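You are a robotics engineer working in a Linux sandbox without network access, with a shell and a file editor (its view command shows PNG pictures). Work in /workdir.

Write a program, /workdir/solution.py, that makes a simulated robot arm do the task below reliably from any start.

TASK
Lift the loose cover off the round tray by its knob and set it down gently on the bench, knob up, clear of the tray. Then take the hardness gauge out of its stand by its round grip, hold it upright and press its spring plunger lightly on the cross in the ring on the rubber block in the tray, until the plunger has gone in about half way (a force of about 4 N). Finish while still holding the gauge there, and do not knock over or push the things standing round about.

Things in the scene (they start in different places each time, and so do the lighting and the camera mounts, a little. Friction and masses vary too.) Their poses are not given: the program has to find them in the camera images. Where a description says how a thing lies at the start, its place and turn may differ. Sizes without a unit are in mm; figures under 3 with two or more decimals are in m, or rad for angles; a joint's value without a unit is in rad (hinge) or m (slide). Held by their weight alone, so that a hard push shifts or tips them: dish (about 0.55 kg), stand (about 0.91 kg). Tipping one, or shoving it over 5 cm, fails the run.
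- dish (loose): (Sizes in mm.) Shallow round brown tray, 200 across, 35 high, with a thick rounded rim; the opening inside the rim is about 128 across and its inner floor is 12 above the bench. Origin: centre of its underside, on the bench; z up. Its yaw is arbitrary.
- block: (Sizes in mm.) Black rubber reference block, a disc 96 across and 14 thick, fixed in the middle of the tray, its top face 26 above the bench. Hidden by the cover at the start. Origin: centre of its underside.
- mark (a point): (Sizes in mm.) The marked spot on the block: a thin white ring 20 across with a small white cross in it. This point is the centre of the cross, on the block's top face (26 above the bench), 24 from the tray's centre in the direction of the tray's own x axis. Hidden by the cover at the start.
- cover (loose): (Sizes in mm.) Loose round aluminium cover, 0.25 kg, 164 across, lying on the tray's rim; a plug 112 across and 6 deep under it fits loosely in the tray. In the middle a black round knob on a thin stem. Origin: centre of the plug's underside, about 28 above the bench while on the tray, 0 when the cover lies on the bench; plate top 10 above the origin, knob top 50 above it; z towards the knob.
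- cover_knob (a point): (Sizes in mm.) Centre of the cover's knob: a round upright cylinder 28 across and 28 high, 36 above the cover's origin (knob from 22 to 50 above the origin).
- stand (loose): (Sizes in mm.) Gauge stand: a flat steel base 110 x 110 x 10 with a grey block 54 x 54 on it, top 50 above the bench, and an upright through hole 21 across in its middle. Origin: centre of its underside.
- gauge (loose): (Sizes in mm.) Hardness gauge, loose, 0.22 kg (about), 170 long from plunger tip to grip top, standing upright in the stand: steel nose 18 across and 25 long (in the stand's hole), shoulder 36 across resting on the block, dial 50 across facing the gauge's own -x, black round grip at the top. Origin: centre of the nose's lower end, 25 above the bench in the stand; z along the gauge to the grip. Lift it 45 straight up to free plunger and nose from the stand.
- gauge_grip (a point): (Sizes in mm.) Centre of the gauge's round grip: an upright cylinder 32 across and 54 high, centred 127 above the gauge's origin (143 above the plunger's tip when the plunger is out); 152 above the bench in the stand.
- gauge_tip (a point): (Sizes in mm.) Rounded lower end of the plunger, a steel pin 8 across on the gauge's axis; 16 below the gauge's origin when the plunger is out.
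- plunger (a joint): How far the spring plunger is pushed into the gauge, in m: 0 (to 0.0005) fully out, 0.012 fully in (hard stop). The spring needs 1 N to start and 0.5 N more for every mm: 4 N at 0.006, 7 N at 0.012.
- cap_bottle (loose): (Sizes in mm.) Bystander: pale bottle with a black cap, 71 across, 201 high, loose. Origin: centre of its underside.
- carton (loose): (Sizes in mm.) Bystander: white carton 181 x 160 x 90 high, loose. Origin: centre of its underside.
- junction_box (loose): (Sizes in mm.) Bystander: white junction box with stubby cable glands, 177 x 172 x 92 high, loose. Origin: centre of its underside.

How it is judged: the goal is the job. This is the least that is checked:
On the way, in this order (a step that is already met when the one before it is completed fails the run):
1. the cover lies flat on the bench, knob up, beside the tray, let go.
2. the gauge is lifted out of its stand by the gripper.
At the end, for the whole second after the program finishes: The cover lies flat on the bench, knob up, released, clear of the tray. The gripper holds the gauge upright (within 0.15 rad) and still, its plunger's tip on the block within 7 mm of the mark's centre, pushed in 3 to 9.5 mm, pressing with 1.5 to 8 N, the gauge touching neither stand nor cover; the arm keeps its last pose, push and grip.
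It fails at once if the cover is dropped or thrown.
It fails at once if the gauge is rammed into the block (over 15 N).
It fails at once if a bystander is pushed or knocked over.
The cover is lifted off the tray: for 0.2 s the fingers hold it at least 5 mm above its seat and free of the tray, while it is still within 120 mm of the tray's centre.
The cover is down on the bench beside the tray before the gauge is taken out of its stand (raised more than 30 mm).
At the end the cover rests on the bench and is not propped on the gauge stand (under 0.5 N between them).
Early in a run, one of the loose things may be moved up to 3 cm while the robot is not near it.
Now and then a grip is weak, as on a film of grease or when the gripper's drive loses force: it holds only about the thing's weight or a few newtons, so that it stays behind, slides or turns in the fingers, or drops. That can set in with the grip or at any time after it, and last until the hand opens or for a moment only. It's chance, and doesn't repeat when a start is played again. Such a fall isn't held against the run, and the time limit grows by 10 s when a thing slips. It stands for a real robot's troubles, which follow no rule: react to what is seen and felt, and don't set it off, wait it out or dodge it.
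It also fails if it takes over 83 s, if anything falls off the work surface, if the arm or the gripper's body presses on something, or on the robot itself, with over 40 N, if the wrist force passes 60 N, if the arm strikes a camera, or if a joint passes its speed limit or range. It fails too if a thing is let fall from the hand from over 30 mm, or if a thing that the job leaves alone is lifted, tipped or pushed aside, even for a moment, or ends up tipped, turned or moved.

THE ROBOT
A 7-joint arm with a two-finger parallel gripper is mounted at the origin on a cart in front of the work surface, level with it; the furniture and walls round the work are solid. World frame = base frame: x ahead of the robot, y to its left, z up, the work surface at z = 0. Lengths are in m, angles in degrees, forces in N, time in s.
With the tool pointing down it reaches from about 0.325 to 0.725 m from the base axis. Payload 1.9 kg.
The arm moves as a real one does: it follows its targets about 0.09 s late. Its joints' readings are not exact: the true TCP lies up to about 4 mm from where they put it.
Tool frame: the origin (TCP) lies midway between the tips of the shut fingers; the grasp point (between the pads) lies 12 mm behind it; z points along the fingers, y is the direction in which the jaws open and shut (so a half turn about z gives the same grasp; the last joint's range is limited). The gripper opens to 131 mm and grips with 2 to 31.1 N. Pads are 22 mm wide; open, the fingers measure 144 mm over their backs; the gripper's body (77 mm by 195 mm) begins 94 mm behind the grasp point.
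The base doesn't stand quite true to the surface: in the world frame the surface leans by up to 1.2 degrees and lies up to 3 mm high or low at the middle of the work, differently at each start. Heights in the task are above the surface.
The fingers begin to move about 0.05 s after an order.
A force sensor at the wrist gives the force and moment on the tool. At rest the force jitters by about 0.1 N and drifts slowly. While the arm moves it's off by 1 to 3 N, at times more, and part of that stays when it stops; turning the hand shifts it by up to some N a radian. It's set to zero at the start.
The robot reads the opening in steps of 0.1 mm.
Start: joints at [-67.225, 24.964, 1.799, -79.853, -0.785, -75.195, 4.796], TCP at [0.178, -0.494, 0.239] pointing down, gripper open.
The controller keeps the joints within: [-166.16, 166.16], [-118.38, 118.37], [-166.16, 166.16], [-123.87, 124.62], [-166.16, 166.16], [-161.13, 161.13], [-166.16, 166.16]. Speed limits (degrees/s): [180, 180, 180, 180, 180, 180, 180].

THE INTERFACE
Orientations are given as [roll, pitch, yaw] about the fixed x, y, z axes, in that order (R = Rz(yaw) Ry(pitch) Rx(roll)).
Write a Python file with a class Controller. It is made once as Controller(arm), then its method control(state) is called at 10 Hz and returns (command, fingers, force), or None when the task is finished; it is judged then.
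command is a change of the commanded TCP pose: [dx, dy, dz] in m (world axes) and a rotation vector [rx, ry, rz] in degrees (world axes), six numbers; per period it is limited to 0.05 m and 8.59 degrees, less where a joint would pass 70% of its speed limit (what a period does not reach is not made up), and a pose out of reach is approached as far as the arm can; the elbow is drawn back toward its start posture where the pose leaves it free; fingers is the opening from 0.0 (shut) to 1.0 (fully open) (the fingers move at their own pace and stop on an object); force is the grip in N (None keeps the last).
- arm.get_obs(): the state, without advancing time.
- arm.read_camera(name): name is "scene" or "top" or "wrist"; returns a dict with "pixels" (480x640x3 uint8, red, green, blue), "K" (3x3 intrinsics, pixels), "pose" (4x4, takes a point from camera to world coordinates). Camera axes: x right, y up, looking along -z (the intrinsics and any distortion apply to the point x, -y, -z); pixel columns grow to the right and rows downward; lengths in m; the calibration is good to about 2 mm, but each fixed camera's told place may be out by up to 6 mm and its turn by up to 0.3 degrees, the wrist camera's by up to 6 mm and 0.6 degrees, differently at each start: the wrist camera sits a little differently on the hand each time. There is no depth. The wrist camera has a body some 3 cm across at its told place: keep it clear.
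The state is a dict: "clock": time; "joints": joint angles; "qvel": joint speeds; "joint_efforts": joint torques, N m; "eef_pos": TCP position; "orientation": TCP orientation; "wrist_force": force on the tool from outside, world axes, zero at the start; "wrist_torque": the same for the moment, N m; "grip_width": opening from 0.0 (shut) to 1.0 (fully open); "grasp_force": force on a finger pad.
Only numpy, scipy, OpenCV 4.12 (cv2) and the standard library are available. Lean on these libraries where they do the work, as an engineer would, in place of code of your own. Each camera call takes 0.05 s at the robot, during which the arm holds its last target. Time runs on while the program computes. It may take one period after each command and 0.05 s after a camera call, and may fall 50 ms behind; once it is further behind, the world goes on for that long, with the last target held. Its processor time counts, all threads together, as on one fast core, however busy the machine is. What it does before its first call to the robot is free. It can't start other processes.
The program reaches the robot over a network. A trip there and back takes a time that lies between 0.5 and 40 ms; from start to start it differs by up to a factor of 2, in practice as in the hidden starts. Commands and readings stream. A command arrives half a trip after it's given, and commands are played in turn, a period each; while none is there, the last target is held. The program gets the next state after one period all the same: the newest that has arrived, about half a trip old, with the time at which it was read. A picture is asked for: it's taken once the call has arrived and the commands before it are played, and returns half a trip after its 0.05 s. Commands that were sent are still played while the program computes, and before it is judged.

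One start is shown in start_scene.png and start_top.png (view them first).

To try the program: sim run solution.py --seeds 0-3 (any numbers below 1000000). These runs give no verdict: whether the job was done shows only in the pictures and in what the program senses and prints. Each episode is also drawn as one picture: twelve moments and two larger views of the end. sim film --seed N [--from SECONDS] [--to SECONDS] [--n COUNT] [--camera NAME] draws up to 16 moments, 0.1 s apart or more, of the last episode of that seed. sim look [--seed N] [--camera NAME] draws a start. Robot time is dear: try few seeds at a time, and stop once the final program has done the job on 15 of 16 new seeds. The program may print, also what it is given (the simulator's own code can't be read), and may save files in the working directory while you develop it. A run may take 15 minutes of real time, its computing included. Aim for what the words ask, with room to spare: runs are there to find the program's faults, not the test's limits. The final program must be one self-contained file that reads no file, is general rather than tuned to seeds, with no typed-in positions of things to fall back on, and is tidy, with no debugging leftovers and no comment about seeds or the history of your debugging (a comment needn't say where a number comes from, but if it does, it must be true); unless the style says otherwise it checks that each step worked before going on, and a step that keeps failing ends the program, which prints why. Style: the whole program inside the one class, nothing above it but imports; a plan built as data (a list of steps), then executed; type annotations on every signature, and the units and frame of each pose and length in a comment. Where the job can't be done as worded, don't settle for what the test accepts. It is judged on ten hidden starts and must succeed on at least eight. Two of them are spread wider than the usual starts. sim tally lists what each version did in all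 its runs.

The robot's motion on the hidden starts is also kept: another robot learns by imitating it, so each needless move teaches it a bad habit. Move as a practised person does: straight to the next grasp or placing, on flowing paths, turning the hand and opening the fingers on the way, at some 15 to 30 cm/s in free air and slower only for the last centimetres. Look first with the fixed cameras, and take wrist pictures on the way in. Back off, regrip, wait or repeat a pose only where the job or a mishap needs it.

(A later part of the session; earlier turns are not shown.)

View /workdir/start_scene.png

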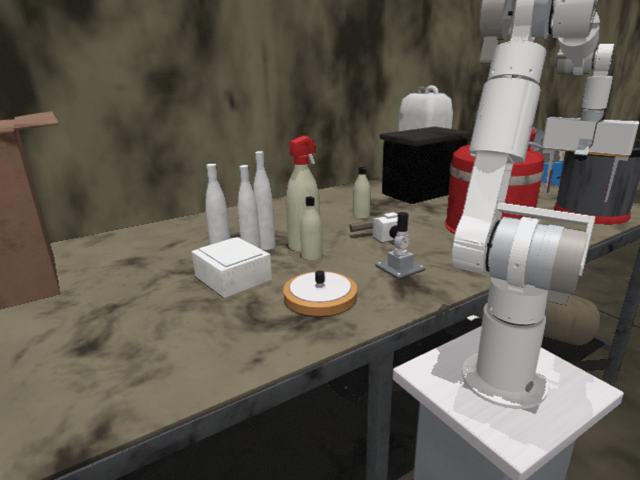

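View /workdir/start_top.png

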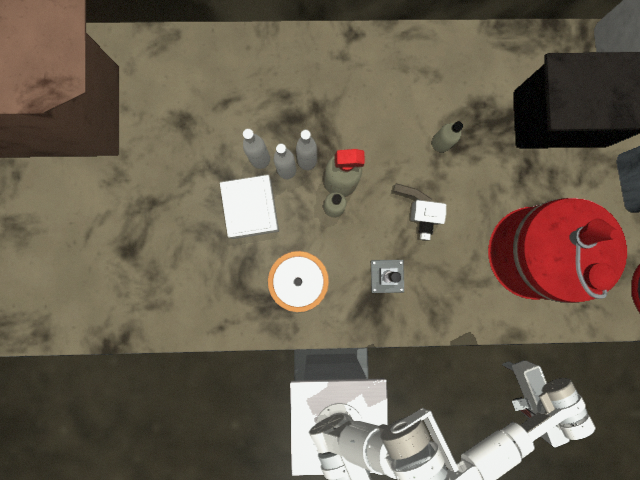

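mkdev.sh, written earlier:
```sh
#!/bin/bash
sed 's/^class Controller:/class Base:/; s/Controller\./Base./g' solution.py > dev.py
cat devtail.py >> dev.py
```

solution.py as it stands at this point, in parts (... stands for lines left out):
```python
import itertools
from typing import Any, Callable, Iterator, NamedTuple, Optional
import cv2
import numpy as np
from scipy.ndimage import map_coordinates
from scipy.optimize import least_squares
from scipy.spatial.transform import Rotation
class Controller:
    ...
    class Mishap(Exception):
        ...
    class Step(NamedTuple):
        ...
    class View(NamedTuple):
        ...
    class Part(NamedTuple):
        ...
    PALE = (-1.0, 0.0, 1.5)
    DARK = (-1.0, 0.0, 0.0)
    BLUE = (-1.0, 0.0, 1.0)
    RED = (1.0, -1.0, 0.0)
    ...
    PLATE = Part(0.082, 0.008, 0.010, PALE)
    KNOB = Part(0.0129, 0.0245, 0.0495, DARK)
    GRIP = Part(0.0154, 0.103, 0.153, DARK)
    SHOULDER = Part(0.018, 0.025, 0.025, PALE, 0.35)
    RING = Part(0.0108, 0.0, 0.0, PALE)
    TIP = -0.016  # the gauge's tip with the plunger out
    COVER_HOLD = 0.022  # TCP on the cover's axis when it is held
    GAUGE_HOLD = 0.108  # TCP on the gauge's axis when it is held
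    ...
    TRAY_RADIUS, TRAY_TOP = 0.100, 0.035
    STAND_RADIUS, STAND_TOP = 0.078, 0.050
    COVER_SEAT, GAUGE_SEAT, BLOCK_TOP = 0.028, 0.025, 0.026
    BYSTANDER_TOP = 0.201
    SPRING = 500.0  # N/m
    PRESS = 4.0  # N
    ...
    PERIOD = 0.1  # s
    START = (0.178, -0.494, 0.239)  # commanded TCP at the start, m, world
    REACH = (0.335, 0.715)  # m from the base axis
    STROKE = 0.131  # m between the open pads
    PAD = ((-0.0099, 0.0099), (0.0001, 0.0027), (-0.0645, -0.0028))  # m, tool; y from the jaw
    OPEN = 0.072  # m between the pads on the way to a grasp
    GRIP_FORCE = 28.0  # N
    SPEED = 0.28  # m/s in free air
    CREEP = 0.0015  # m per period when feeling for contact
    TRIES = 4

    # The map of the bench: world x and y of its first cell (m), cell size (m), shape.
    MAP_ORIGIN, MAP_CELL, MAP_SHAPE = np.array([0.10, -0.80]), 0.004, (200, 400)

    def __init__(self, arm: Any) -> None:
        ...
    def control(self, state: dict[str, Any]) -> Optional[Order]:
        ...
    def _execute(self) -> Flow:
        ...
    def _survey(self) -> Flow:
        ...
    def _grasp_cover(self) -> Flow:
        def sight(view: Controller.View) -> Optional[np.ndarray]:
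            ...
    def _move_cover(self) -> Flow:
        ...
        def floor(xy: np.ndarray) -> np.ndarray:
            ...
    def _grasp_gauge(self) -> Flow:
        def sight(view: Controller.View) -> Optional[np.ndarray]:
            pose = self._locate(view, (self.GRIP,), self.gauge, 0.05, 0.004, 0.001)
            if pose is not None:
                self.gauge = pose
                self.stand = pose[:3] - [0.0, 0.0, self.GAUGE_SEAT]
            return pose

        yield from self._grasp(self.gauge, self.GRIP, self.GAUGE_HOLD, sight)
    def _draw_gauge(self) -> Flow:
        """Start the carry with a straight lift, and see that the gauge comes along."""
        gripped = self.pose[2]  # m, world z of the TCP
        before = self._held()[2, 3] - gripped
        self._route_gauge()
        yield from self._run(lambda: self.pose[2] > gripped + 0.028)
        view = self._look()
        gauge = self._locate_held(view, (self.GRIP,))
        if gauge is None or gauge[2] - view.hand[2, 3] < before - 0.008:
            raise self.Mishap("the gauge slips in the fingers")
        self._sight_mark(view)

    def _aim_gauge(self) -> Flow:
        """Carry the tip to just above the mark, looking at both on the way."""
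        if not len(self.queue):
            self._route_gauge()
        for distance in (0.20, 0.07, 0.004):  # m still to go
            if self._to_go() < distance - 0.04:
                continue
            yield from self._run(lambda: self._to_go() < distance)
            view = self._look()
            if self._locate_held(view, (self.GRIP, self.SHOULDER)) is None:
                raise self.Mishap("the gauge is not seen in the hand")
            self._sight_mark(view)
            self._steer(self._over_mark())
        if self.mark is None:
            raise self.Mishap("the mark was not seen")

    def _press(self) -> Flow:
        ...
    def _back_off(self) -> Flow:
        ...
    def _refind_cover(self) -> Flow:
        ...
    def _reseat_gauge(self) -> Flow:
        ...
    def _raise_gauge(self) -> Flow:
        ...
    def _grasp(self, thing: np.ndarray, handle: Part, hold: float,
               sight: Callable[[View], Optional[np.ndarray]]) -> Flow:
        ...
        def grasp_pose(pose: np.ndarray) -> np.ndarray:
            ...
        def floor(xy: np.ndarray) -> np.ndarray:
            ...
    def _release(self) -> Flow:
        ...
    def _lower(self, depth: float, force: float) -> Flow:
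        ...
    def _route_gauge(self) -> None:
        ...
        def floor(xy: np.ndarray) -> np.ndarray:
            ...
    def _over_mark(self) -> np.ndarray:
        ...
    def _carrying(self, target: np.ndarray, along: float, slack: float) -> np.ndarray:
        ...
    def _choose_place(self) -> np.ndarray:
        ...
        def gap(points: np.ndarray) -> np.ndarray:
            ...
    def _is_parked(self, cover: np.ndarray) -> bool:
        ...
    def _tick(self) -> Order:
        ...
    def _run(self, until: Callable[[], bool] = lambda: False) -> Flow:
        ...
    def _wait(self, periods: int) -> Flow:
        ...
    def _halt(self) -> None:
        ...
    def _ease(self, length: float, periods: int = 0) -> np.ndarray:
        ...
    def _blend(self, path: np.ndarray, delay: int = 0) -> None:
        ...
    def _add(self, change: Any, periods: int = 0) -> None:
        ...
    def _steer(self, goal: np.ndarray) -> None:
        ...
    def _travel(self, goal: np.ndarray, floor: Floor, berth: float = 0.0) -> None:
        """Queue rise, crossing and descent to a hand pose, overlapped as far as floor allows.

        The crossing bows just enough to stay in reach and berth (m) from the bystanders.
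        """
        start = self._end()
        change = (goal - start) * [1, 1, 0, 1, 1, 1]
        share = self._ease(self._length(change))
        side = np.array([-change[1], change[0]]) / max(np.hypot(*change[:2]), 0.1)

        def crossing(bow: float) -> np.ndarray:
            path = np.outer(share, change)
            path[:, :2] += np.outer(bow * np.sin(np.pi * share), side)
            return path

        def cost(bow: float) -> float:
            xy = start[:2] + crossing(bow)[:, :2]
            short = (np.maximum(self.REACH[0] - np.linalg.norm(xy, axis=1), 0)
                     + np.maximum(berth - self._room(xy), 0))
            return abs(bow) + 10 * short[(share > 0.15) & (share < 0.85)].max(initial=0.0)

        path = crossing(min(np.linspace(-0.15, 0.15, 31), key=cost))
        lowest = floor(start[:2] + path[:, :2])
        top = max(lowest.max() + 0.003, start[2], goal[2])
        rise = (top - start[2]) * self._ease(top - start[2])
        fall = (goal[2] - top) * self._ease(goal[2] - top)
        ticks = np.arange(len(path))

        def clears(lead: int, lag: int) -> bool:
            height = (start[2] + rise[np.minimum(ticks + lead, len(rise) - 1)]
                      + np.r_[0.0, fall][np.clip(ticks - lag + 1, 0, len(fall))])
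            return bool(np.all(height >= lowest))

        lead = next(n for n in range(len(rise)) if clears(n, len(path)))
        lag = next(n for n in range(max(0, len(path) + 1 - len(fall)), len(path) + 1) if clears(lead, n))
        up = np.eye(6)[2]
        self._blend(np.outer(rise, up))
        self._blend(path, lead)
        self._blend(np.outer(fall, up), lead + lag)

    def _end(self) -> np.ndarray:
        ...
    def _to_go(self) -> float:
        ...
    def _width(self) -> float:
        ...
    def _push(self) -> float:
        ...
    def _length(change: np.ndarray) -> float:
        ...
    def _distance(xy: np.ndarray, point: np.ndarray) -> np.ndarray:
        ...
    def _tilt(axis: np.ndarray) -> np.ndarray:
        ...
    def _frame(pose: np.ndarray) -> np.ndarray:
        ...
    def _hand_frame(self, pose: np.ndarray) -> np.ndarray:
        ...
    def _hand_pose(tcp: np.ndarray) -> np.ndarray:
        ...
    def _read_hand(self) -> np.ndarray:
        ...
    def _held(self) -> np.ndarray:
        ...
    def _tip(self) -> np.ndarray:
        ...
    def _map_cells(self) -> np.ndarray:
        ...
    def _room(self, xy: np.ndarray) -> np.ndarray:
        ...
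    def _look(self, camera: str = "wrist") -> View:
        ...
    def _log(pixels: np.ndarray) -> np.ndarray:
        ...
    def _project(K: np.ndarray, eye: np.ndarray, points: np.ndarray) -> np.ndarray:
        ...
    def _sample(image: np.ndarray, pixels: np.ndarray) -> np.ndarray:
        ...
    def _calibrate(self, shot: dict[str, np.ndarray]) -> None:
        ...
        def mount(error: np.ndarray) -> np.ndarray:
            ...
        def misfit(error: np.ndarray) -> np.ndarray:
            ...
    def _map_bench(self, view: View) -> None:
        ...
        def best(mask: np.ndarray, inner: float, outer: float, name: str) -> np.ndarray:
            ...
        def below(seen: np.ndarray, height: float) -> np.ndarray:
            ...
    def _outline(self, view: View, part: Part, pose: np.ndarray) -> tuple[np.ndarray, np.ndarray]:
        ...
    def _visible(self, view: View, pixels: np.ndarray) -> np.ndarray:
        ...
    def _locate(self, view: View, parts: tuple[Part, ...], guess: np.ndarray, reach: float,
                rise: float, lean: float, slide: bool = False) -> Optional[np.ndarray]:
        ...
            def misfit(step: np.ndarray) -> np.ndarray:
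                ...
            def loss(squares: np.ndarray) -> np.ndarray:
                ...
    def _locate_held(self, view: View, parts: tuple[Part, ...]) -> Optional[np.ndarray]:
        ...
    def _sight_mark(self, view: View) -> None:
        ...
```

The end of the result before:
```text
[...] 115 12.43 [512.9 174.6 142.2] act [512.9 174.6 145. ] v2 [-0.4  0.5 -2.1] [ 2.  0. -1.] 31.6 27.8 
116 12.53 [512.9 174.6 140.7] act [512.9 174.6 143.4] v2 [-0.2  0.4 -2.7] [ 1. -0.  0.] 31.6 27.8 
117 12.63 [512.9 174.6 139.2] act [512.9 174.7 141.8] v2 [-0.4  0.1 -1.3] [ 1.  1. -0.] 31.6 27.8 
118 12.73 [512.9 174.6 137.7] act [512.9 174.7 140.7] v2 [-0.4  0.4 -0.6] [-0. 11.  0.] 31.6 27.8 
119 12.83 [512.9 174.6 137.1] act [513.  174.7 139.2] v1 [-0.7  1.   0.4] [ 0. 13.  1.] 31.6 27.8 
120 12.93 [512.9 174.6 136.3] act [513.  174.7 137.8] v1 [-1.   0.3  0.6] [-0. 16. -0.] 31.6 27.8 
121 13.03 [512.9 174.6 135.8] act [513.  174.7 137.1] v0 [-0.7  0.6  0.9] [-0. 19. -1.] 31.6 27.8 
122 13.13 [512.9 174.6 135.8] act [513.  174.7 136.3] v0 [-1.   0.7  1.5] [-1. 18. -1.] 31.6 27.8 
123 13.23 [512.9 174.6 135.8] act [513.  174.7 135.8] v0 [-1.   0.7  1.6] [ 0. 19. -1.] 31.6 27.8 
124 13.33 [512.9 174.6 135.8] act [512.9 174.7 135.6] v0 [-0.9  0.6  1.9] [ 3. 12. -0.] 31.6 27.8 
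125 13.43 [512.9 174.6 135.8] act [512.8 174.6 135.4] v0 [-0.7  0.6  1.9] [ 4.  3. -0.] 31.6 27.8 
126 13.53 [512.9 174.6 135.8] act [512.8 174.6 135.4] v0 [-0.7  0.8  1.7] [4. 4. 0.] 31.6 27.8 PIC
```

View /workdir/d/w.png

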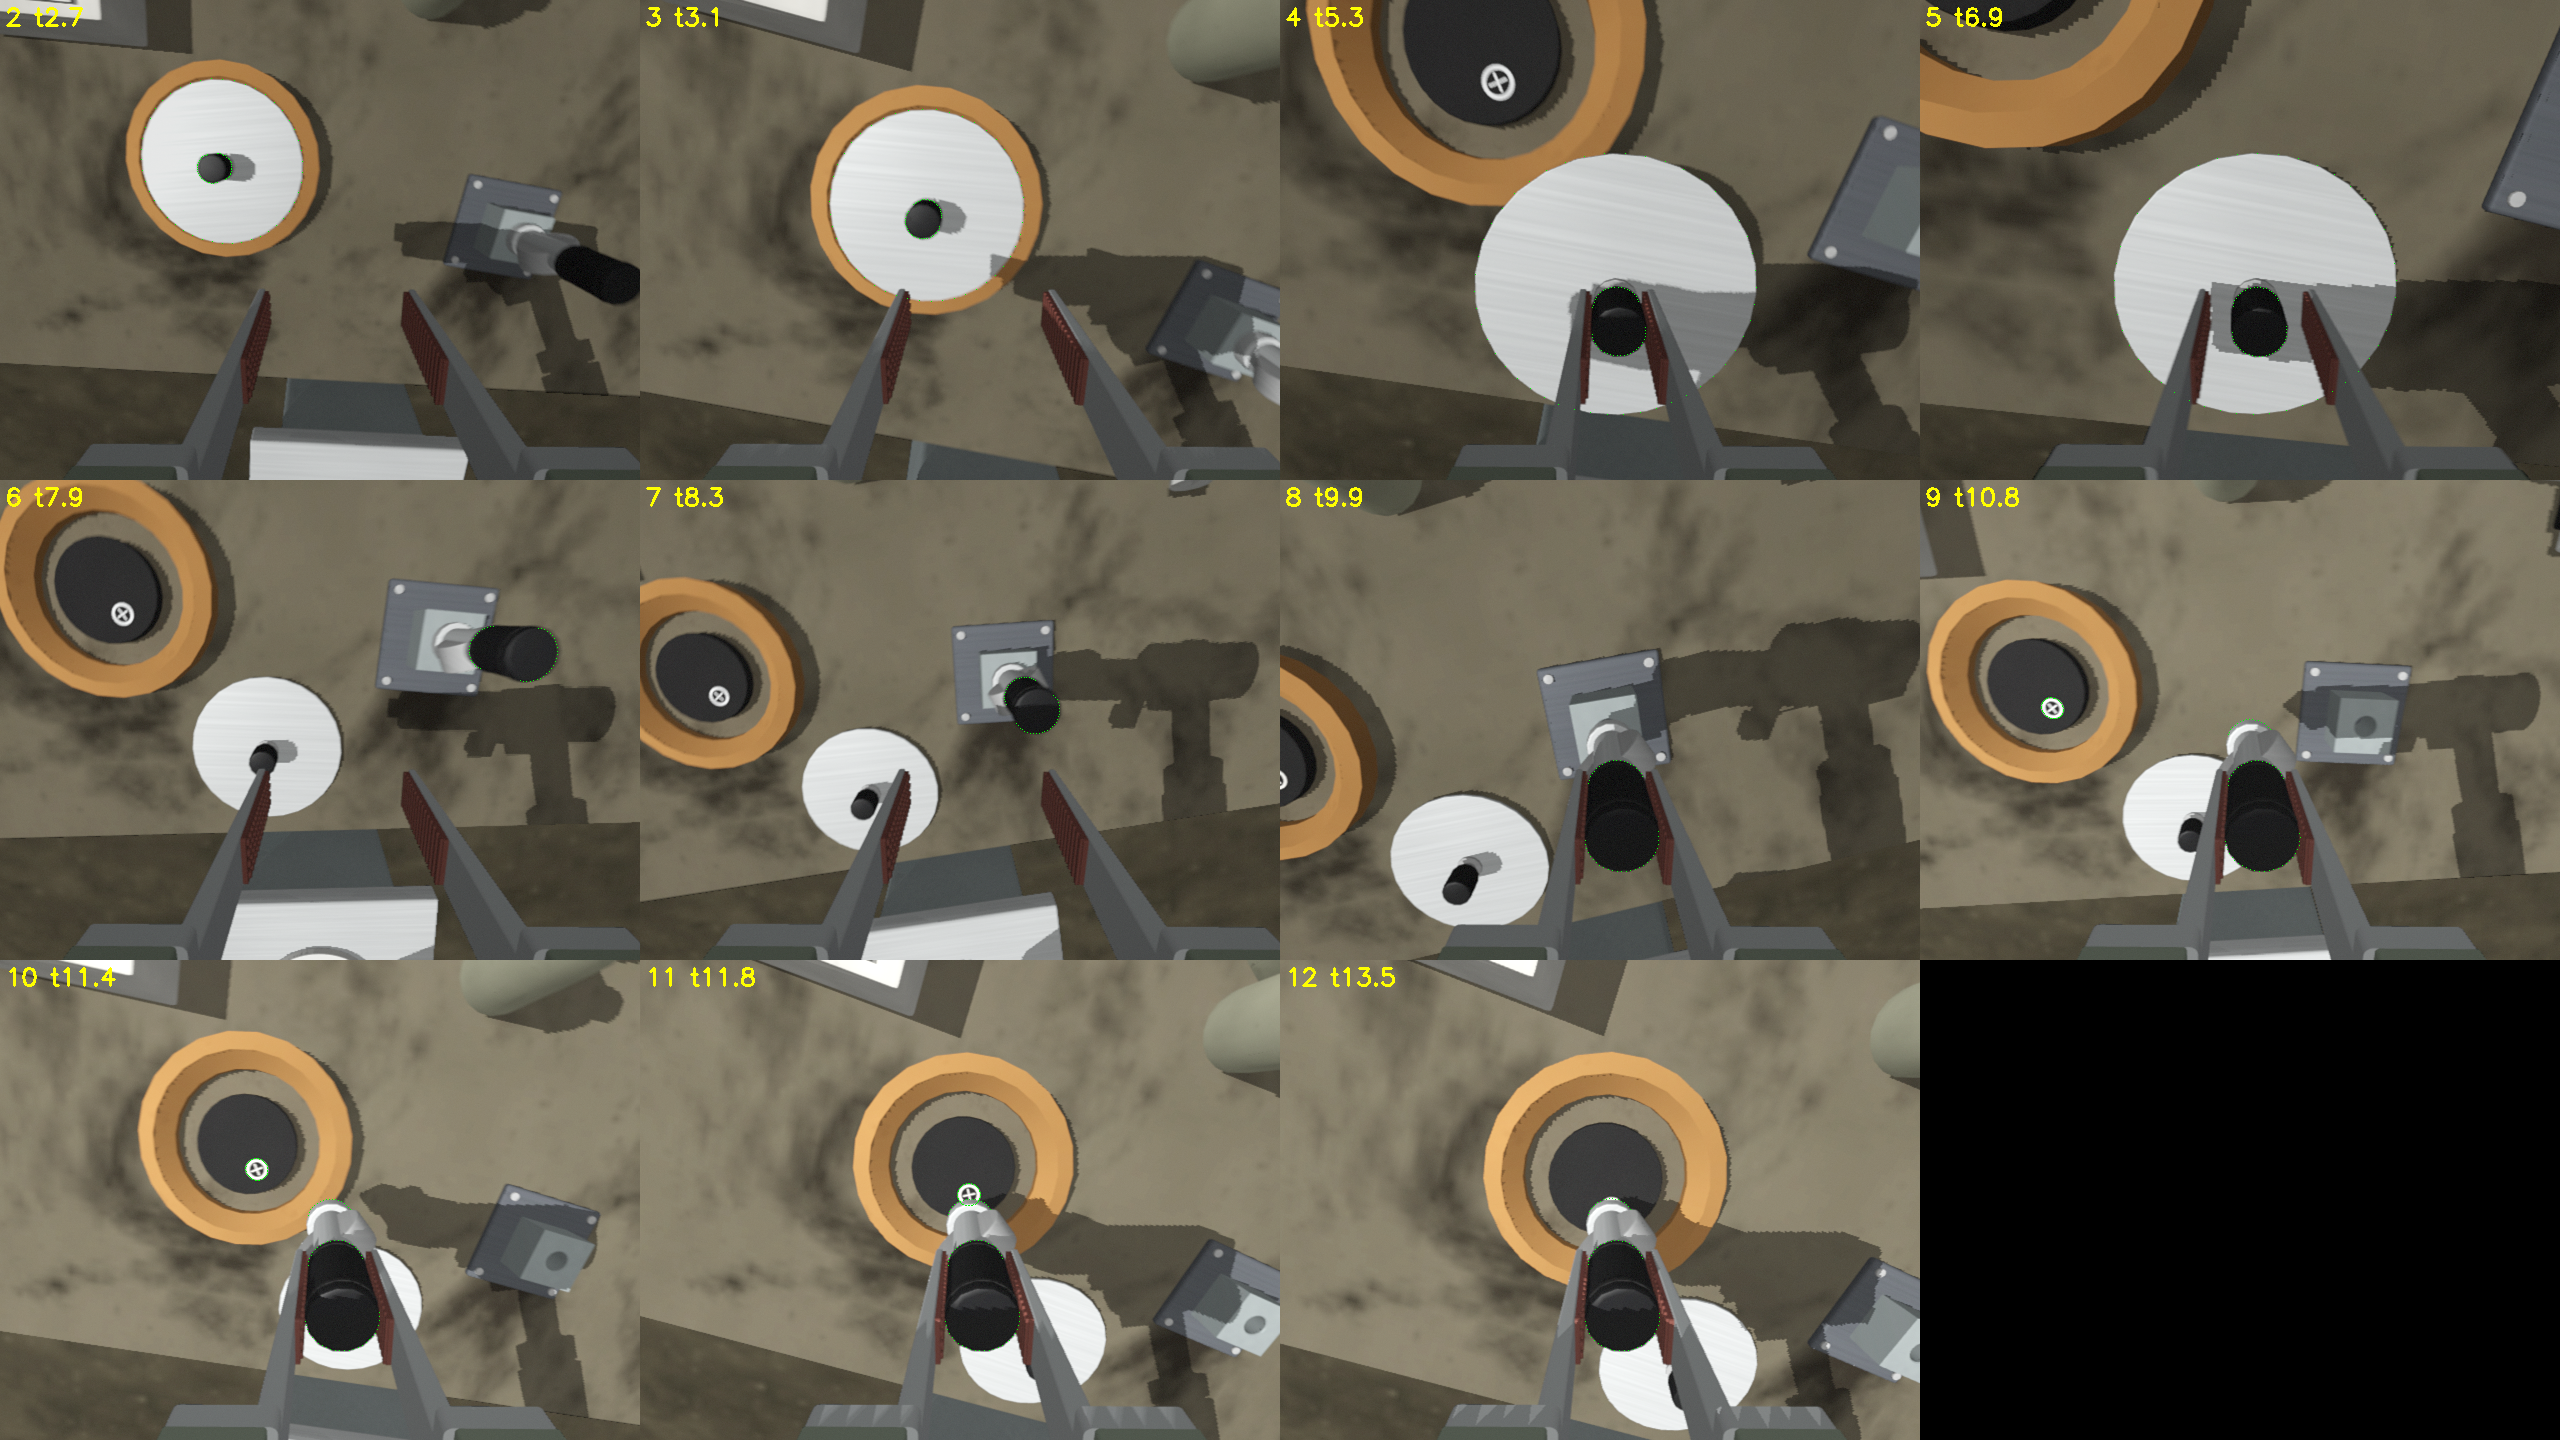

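```bash
cd /workdir; cat > ed.py <<'E'
s=open('solution.py').read()
def rep(a,b):
    global s
    assert s.count(a)==1,(s.count(a),a)
    s=s.replace(a,b)
def between(a,b,new):
    global s
    i=s.index(a);j=s.index(b,i);s=s[:i]+new+s[j:]
def save(): open('solution.py','w').write(s)
E
python3 - <<'E'
from ed import *
rep("SPEED = 0.28  # m/s in free air","SPEED = 0.25  # m/s across the bench\n    CLIMB = 0.18  # m/s up and down")
rep("CREEP = 0.0015","CREEP = 0.0012")
rep("rise = (top - start[2]) * self._ease(top - start[2])","rise = (top - start[2]) * self._ease((top - start[2]) * self.SPEED / self.CLIMB)")
rep("fall = (goal[2] - top) * self._ease(goal[2] - top)","fall = (goal[2] - top) * self._ease((goal[2] - top) * self.SPEED / self.CLIMB)")
rep("for distance in (0.20, 0.07, 0.004):","for distance in (0.12, 0.01):")
rep('''                self.stand = pose[:3] - [0.0, 0.0, self.GAUGE_SEAT]
''','''                self.stand = pose[:3] - [0.0, 0.0, self.GAUGE_SEAT]
            if self.mark is None:
                self._sight_mark(view)
''')
rep('''slips in the fingers")
        self._sight_mark(view)
''','''slips in the fingers")
''')
save()
E
./mkdev.sh; sim run dev.py --seeds 4-11
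```

```text
seed 4: ran (15.45 s)
  peaks (forces smoothed over 0.04 s; joint_speed as a share of its limit): {'wrist_N': 5.16, 'joint_speed': 0.17}
  printed:
    2.0 2 [82, 13] [497.5 -55.6  28.9  12.8  19.8] [100. 100.] tcp [ 412.8 -169.   202.7]
    2.5 3 [82, 13] [497.9 -56.8  29.1  12.3  28.1] [100.  98.] tcp [470.5 -92.  133.4]
    5.0 4 [82, 13] [ 377.9 -184.8   65.6   17.5   30.8] [100.  97.] tcp [ 378.3 -185.    87.8]
    6.2 5 [82, 13] [ 348.8 -216.9    4.9   -1.5   20.5] [100. 100.] tcp [ 348.8 -216.5   27.7]
    8.2 6 [15] [392.2 257.7  25.3  -0.1   0.2] [100.] tcp [376.3 120.4 222.4]
    8.2 6 [11] [479.7 -48.4  27.1  -0.    0. ] [100.] tcp [376.3 120.4 222.4]
    8.6 7 [15] [392.9 256.3  24.7  -0.1   0.3] [98.] tcp [386.9 214.5 221.1]
    10.3 8 [15] [391.9 255.8  46.   -1.6   3.3] [100.] tcp [392.  256.2 152.9]
    11.6 9 [15, 18] [445.   62.3  97.3  -4.1  28.9] [100.  89.] tcp [447.2  62.8 201.6]
    11.6 9 [11] [479.  -48.9  27.1  -0.    0. ] [100.] tcp [447.2  62.8 201.6]
    12.1 10 [15, 18] [472.5 -27.   89.8   0.2  28.8] [100.  89.] tcp [474.6 -26.8 193.9]
    12.1 10 [11] [477.9 -48.1  27.1  -0.   -0. ] [100.] tcp [474.6 -26.8 193.9]
    14.1 11 [15, 18] [478.3 -47.9  38.    2.5  29.6] [100.  89.] tcp [480.6 -47.9 142.1]
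    pressing with 4.3 N; seen: tip 0.2 mm from the cross, 5.1 mm in, lean 0.030 rad
    done: the gauge is pressed on the mark
    log 497_-56
seed 5: ran (14.83 s)
  peaks (forces smoothed over 0.04 s; joint_speed as a share of its limit): {'wrist_N': 5.27, 'joint_speed': 0.16}
  printed:
    1.5 2 [82, 13] [ 503.8 -244.    18.     4.8   -6.4] [100. 100.] tcp [ 393.4 -326.7  201.1]
    2.0 3 [82, 13] [ 503.8 -245.3   17.9    2.1   -3.8] [100. 100.] tcp [ 468.2 -270.4  126.3]
    4.5 4 [82, 13] [521.2 -65.2  54.9   0.5  -1.2] [100. 100.] tcp [520.8 -65.1  76.8]
    5.6 5 [82, 13] [524.6 -23.8  -5.4  15.6  11.6] [100. 100.] tcp [523.8 -23.7  16.6]
    7.0 6 [15] [563.2 194.   20.6   0.1  -0. ] [100.] tcp [538.6  53.5 190.9]
    7.0 6 [11] [ 506.2 -270.6   15.9   -0.     0. ] [100.] tcp [538.6  53.5 190.9]
    7.5 7 [15] [564.  192.2  19.4   0.2   0. ] [100.] tcp [556.2 150.4 218.7]
    9.1 8 [15] [563.6 192.2  42.9  -0.3   4.3] [100.] tcp [562.8 192.  147.1]
    10.9 9 [15, 18] [ 520.9 -153.    93.6   14.1    6.5] [100.  89.] tcp [ 520.2 -154.1  196.9]
    10.9 9 [11] [ 504.6 -268.7   15.9   -0.     0. ] [100.] tcp [ 520.2 -154.1  196.9]
    11.4 10 [15, 18] [ 508.8 -247.9   83.7   15.9    1.4] [100.  84.] tcp [ 507.7 -248.9  187.2]
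    11.4 10 [11] [ 504.  -267.9   15.9   -0.    -0. ] [100.] tcp [ 507.7 -248.9  187.2]
    13.5 11 [15, 18] [ 504.3 -268.3   25.1   14.2   -0.5] [100.  89.] tcp [ 503.2 -269.1  129. ]
    pressing with 4.1 N; seen: tip 0.4 mm from the cross, 6.8 mm in, lean 0.014 rad
    done: the gauge is pressed on the mark
    log 503_-245
seed 6: ran (14.89 s)
  peaks (forces smoothed over 0.04 s; joint_speed as a share of its limit): {'wrist_N': 16.65, 'joint_speed': 0.27}
  printed:
    1.9 2 [82, 13] [ 567.1 -224.5   25.8   11.3   17. ] [100. 100.] tcp [ 459.1 -305.4  201.6]
    2.3 3 [82, 13] [ 567.2 -225.7   26.    12.7   27.4] [100. 100.] tcp [ 533.7 -251.9  130.9]
    4.8 4 [82, 13] [ 400.  -167.6   65.     8.2   26.3] [100. 100.] tcp [ 400.3 -167.4   87.1]
    6.1 5 [82, 13] [ 357.1 -152.4    3.3    5.9   24.1] [100. 100.] tcp [ 356.5 -152.    24.7]
    7.4 6 [15] [459.   46.9  26.4  -0.    0.2] [100.] tcp [392.6 -82.6 189.1]
    7.4 6 [11] None [23.] tcp [392.6 -82.6 189.1]
    7.9 7 [15] [458.2  46.5  21.9   0.    0.4] [98.] tcp [437.8   5.  221.5]
    7.9 7 [11] [ 562.1 -250.3   24.     0.     0. ] [100.] tcp [437.8   5.  221.5]
    9.5 8 [15] [457.8  46.6  45.7   0.2   3.7] [100.] tcp [457.3  46.7 150.1]
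    10.8 9 [15, 18] [ 520.7 -141.1   94.6    7.5   34.8] [100. 100.] tcp [ 522.9 -141.3  196.9]
    10.8 9 [11] [ 560.9 -250.    24.     0.    -0. ] [100.] tcp [ 522.9 -141.3  196.9]
    11.3 10 [15, 18] [ 553.3 -229.    85.9   10.    30.1] [100. 100.] tcp [ 555.1 -229.3  188.3]
    11.3 10 [11] [ 560.1 -249.3   24.    -0.    -0. ] [100.] tcp [ 555.1 -229.3  188.3]
    13.5 11 [15, 18] [ 560.3 -249.3   33.5   11.3   31.3] [100. 100.] tcp [ 562.3 -249.7  135.6]
    pressing with 3.9 N; seen: tip 0.4 mm from the cross, 6.4 mm in, lean 0.033 rad
    done: the gauge is pressed on the mark
    log 567_-225
seed 7: ran (15.57 s)
  peaks (forces smoothed over 0.04 s; joint_speed as a share of its limit): {'wrist_N': 6.73, 'joint_speed': 0.18}
  printed:
    1.6 2 [82, 13] [ 494.6 -211.    20.1   19.7    5.7] [100. 100.] tcp [ 399.7 -301.9  202.1]
    2.1 3 [82, 13] [ 495.3 -212.4   20.1   22.9   13.1] [100. 100.] tcp [ 466.2 -241.1  128.5]
    4.6 4 [82, 13] [455.3 -41.7  57.8   9.1  21.9] [100. 100.] tcp [455.1 -41.9  79.7]
    5.9 5 [82, 13] [445.8  -0.2  -3.7  10.4   6.8] [100. 100.] tcp [444.2  -0.1  17.8]
    7.3 6 [15] [356.6 276.3  24.7   0.1  -0.1] [100.] tcp [402.6 143.9 191.1]
    7.3 6 [11] None [29.] tcp [402.6 143.9 191.1]
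    7.8 7 [15] [357.3 275.9  22.9   0.2  -0. ] [100.] tcp [372.2 234.4 220.9]
    7.8 7 [11] None [0.] tcp [372.2 234.4 220.9]
    9.4 8 [15] [357.5 276.3  45.9  -1.5   2.8] [100.] tcp [356.4 275.6 151.1]
    11.5 9 [15, 18] [ 463.9 -101.5   94.1   -0.6    5.8] [100.  83.] tcp [ 462.8 -101.   199.2]
    11.5 9 [11] [ 489.1 -237.3   18.1    0.    -0. ] [100.] tcp [ 462.8 -101.   199.2]
    12.1 10 [15, 18] [ 486.7 -228.1   75.1   -2.6    3.1] [100.  89.] tcp [ 485.5 -227.   180.2]
    12.1 10 [11] [ 487.7 -235.8   18.1    0.    -0. ] [79.] tcp [ 485.5 -227.   180.2]
    14.2 11 [15, 18] [ 488.7 -237.    28.2    1.     2.7] [100. 100.] tcp [ 487.6 -236.3  133.4]
    pressing with 4.2 N; seen: tip 0.4 mm from the cross, 5.9 mm in, lean 0.003 rad
    done: the gauge is pressed on the mark
    log 495_-212
seed 8: ran (17.45 s)
  peaks (forces smoothed over 0.04 s; joint_speed as a share of its limit): {'wrist_N': 5.48, 'joint_speed': 0.25}
  printed:
    3.0 2 [82, 13] [444.3 260.4  24.5   8.8   3.1] [100. 100.] tcp [401.1 120.4 202.4]
    3.5 3 [82, 13] [445.9 259.5  24.9   2.7   6. ] [100. 100.] tcp [431.6 215.  131.4]
    6.0 4 [82, 13] [508.7  95.2  61.4   1.7   2.2] [100. 100.] tcp [509.   95.4  83.5]
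    7.6 5 [82, 13] [524.4  55.7  -2.4  -6.6  17.8] [100. 100.] tcp [524.5  56.1  18.9]
    9.0 6 [15] [ 615.8 -275.1   16.8   -0.1   -0.1] [94.] tcp [ 577.6 -135.5  191.7]
    9.0 6 [11] [425.1 280.5  22.9   0.    0. ] [100.] tcp [ 577.6 -135.5  191.7]
    9.4 7 [15] [ 614.1 -272.2   14.2   -0.1   -0. ] [100.] tcp [ 604.2 -228.9  216.1]
    11.1 8 [15] [ 613.  -271.8   41.8    1.5    2.5] [100.] tcp [ 613.3 -271.6  142.6]
    13.5 9 [15, 18] [461.9 169.1  95.1  -3.3  15.9] [100. 100.] tcp [463.  169.4 194.4]
    13.5 9 [11] [428.7 278.9  22.9   0.    0. ] [100.] tcp [463.  169.4 194.4]
    14.0 10 [15, 18] [434.9 257.1  84.4  -5.4  13.8] [100. 100.] tcp [435.8 257.5 183.8]
    14.0 10 [11] [430.5 278.3  22.9   0.   -0. ] [100.] tcp [435.8 257.5 183.8]
    16.1 11 [15, 18] [431.1 278.6  33.6  -4.8  16.2] [100. 100.] tcp [432.1 279.  132.9]
    pressing with 4.0 N; seen: tip 0.5 mm from the cross, 5.2 mm in, lean 0.017 rad
    done: the gauge is pressed on the mark
    log 445_259
seed 9: ran (15.63 s)
  peaks (forces smoothed over 0.04 s; joint_speed as a share of its limit): {'wrist_N': 6.27, 'joint_speed': 0.16}
  printed:
    1.5 2 [82, 13] [ 491.8 -248.2   27.    -8.     3.2] [100. 100.] tcp [ 391.  -328.8  201.1]
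    2.0 3 [82, 13] [ 491.9 -249.1   27.3  -13.1   10.2] [100.  96.] tcp [ 461.1 -274.1  131.8]
    4.5 4 [82, 13] [491.6 -74.8  64.8 -17.    2.1] [100.  92.] tcp [492.5 -74.2  86.5]
    6.2 5 [82, 13] [492.4 -31.9  -1.3 -10.4  12.9] [100.  90.] tcp [493.6 -31.3  20. ]
    7.5 6 [15] [491.5 265.6  17.9   0.    0.1] [98.] tcp [496.4 121.6 191.3]
    7.5 6 [11] None [46.] tcp [496.4 121.6 191.3]
    8.0 7 [15] [492.8 263.6  17.1  -0.    0.1] [90.] tcp [494.5 218.7 217. ]
    8.0 7 [11] None [40.] tcp [494.5 218.7 217. ]
    9.7 8 [15] [492.2 263.1  41.   -1.6   3. ] [100.] tcp [492.1 263.3 145. ]
    11.8 9 [15, 18] [ 489.5 -133.    92.6   -2.1   30.2] [91. 79.] tcp [ 491.6 -132.3  194.2]
    11.8 9 [11] [ 467.5 -255.6   25.3   -0.     0. ] [100.] tcp [ 491.6 -132.3  194.2]
    12.4 10 [15, 18] [ 471.8 -248.    75.3    7.7   28.3] [100.  56.] tcp [ 473.7 -248.   176.8]
    12.4 10 [11] [ 466.6 -253.8   25.3    0.     0. ] [77.] tcp [ 473.7 -248.   176.8]
    14.2 11 [15, 18] [ 467.7 -255.5   37.5   10.8   29.9] [97. 89.] tcp [ 469.9 -255.9  139. ]
    pressing with 4.3 N; seen: tip 0.3 mm from the cross, 3.7 mm in, lean 0.032 rad
    done: the gauge is pressed on the mark
    log 491_-249
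seed 10: ran (15.84 s)
  peaks (forces smoothed over 0.04 s; joint_speed as a share of its limit): {'wrist_N': 5.84, 'joint_speed': 0.17}
  printed:
    1.7 2 [82, 13] [ 420.2 -111.    27.5   -5.6   10. ] [100. 100.] tcp [ 347.8 -223.1  202.8]
    2.2 3 [82, 13] [ 420.2 -112.5   27.6  -11.8   17.5] [100. 100.] tcp [ 398.3 -146.1  133.4]
    4.7 4 [82, 13] [ 444.9 -286.    63.    -7.3   25.5] [100. 100.] tcp [ 445.4 -285.3   85. ]
    6.4 5 [82, 13] [ 453.  -328.3   -2.2   13.1   23.8] [100. 100.] tcp [ 452.4 -327.7   19.3]
    8.5 6 [15] [502.8 189.4  22.6  -0.    0.1] [100.] tcp [489.9  51.  223.9]
    8.5 6 [11] [ 407.3 -133.    25.6   -0.     0. ] [100.] tcp [489.9  51.  223.9]
    9.0 7 [15] [503.  187.3  20.8   0.    0.2] [100.] tcp [499.2 144.7 220.6]
    10.6 8 [15] [502.6 187.2  44.5  -0.6   3.7] [100.] tcp [502.1 187.2 148.7]
    11.8 9 [15, 18] [445.7  -0.4  95.7   7.   25.4] [100.  89.] tcp [446.9  -0.9 197.8]
    11.8 9 [11] [ 407.2 -132.5   25.6    0.    -0. ] [100.] tcp [446.9  -0.9 197.8]
    12.4 10 [15, 18] [ 414.5 -112.9   86.7   10.9   18.6] [100.  83.] tcp [ 415.  -113.5  188.8]
    12.4 10 [11] [ 406.5 -130.8   25.6    0.    -0. ] [79.] tcp [ 415.  -113.5  188.8]
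    14.5 11 [15, 18] [ 407.5 -132.6   35.4   12.9   21.7] [100.  89.] tcp [ 408.4 -133.4  137.7]
    pressing with 4.4 N; seen: tip 0.1 mm from the cross, 6.2 mm in, lean 0.025 rad
    done: the gauge is pressed on the mark
    log 420_-112
seed 11: ran (16.53 s)
  peaks (forces smoothed over 0.04 s; joint_speed as a share of its limit): {'wrist_N': 5.67, 'joint_speed': 0.26}
  printed:
    1.8 2 [82, 13] [ 490.5 -111.3   21.3   10.    -7. ] [100.  69.] tcp [ 396.7 -222.   201.7]
    2.3 3 [82, 13] [ 491.7 -112.9   23.     9.4   -6.6] [93. 54.] tcp [ 460.2 -147.4  129. ]
    4.8 4 [82, 13] [390.4  28.5  59.7  -6.2  -6.9] [ 98. 100.] tcp [390.5  29.   82.8]
    6.6 5 [82, 13] [364.2  64.1  -6.9 -13.   -2.4] [100. 100.] tcp [364.6  64.6  15.4]
    8.0 6 [15] None [52.] tcp [429.  131.9 190.4]
    8.0 6 [11] [ 499.  -140.4   21.    -0.     0. ] [71.] tcp [429.  131.9 190.4]
    8.4 7 [15] [526.4 227.6  17.   -0.2   0.1] [77.] tcp [490.9 196.1 220.1]
    8.4 7 [11] [ 500.  -139.6   21.    -0.     0. ] [69.] tcp [490.9 196.1 220.1]
    10.1 8 [15] [524.5 226.3  37.2  -2.8   3.3] [100.] tcp [525.4 227.1 144.9]
    11.5 9 [15, 18] [501.9   1.5  86.8  -9.6   8.5] [100.  94.] tcp [503.4   3.1 194.2]
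    11.5 9 [11] [ 493.4 -141.2   21.    -0.     0. ] [71.] tcp [503.4   3.1 194.2]
    12.0 10 [15, 18] [493.9 -90.6  81.6  -9.7   7.4] [100.  94.] tcp [495.3 -89.1 188.8]
    12.0 10 [11] [ 492.5 -141.4   21.    -0.     0. ] [88.] tcp [495.3 -89.1 188.8]
    15.2 11 [15, 18] [ 493.  -141.    30.6   -8.2    7.7] [100.  94.] tcp [ 494.5 -139.8  137.9]
    pressing with 4.2 N; seen: tip 0.4 mm from the cross, 6.3 mm in, lean 0.011 rad
    done: the gauge is pressed on the mark
    log 491_-112
seed 4 drawn, picture: /workdir/pics/film_22_4.png
seed 5 drawn, picture: /workdir/pics/film_22_5.png
seed 6 drawn, picture: /workdir/pics/film_22_6.png
seed 7 drawn, picture: /workdir/pics/film_22_7.png
seed 8 drawn, picture: /workdir/pics/film_22_8.png
seed 9 drawn, picture: /workdir/pics/film_22_9.png
seed 10 drawn, picture: /workdir/pics/film_22_10.png
seed 11 drawn, picture: /workdir/pics/film_22_11.png
8 run
```

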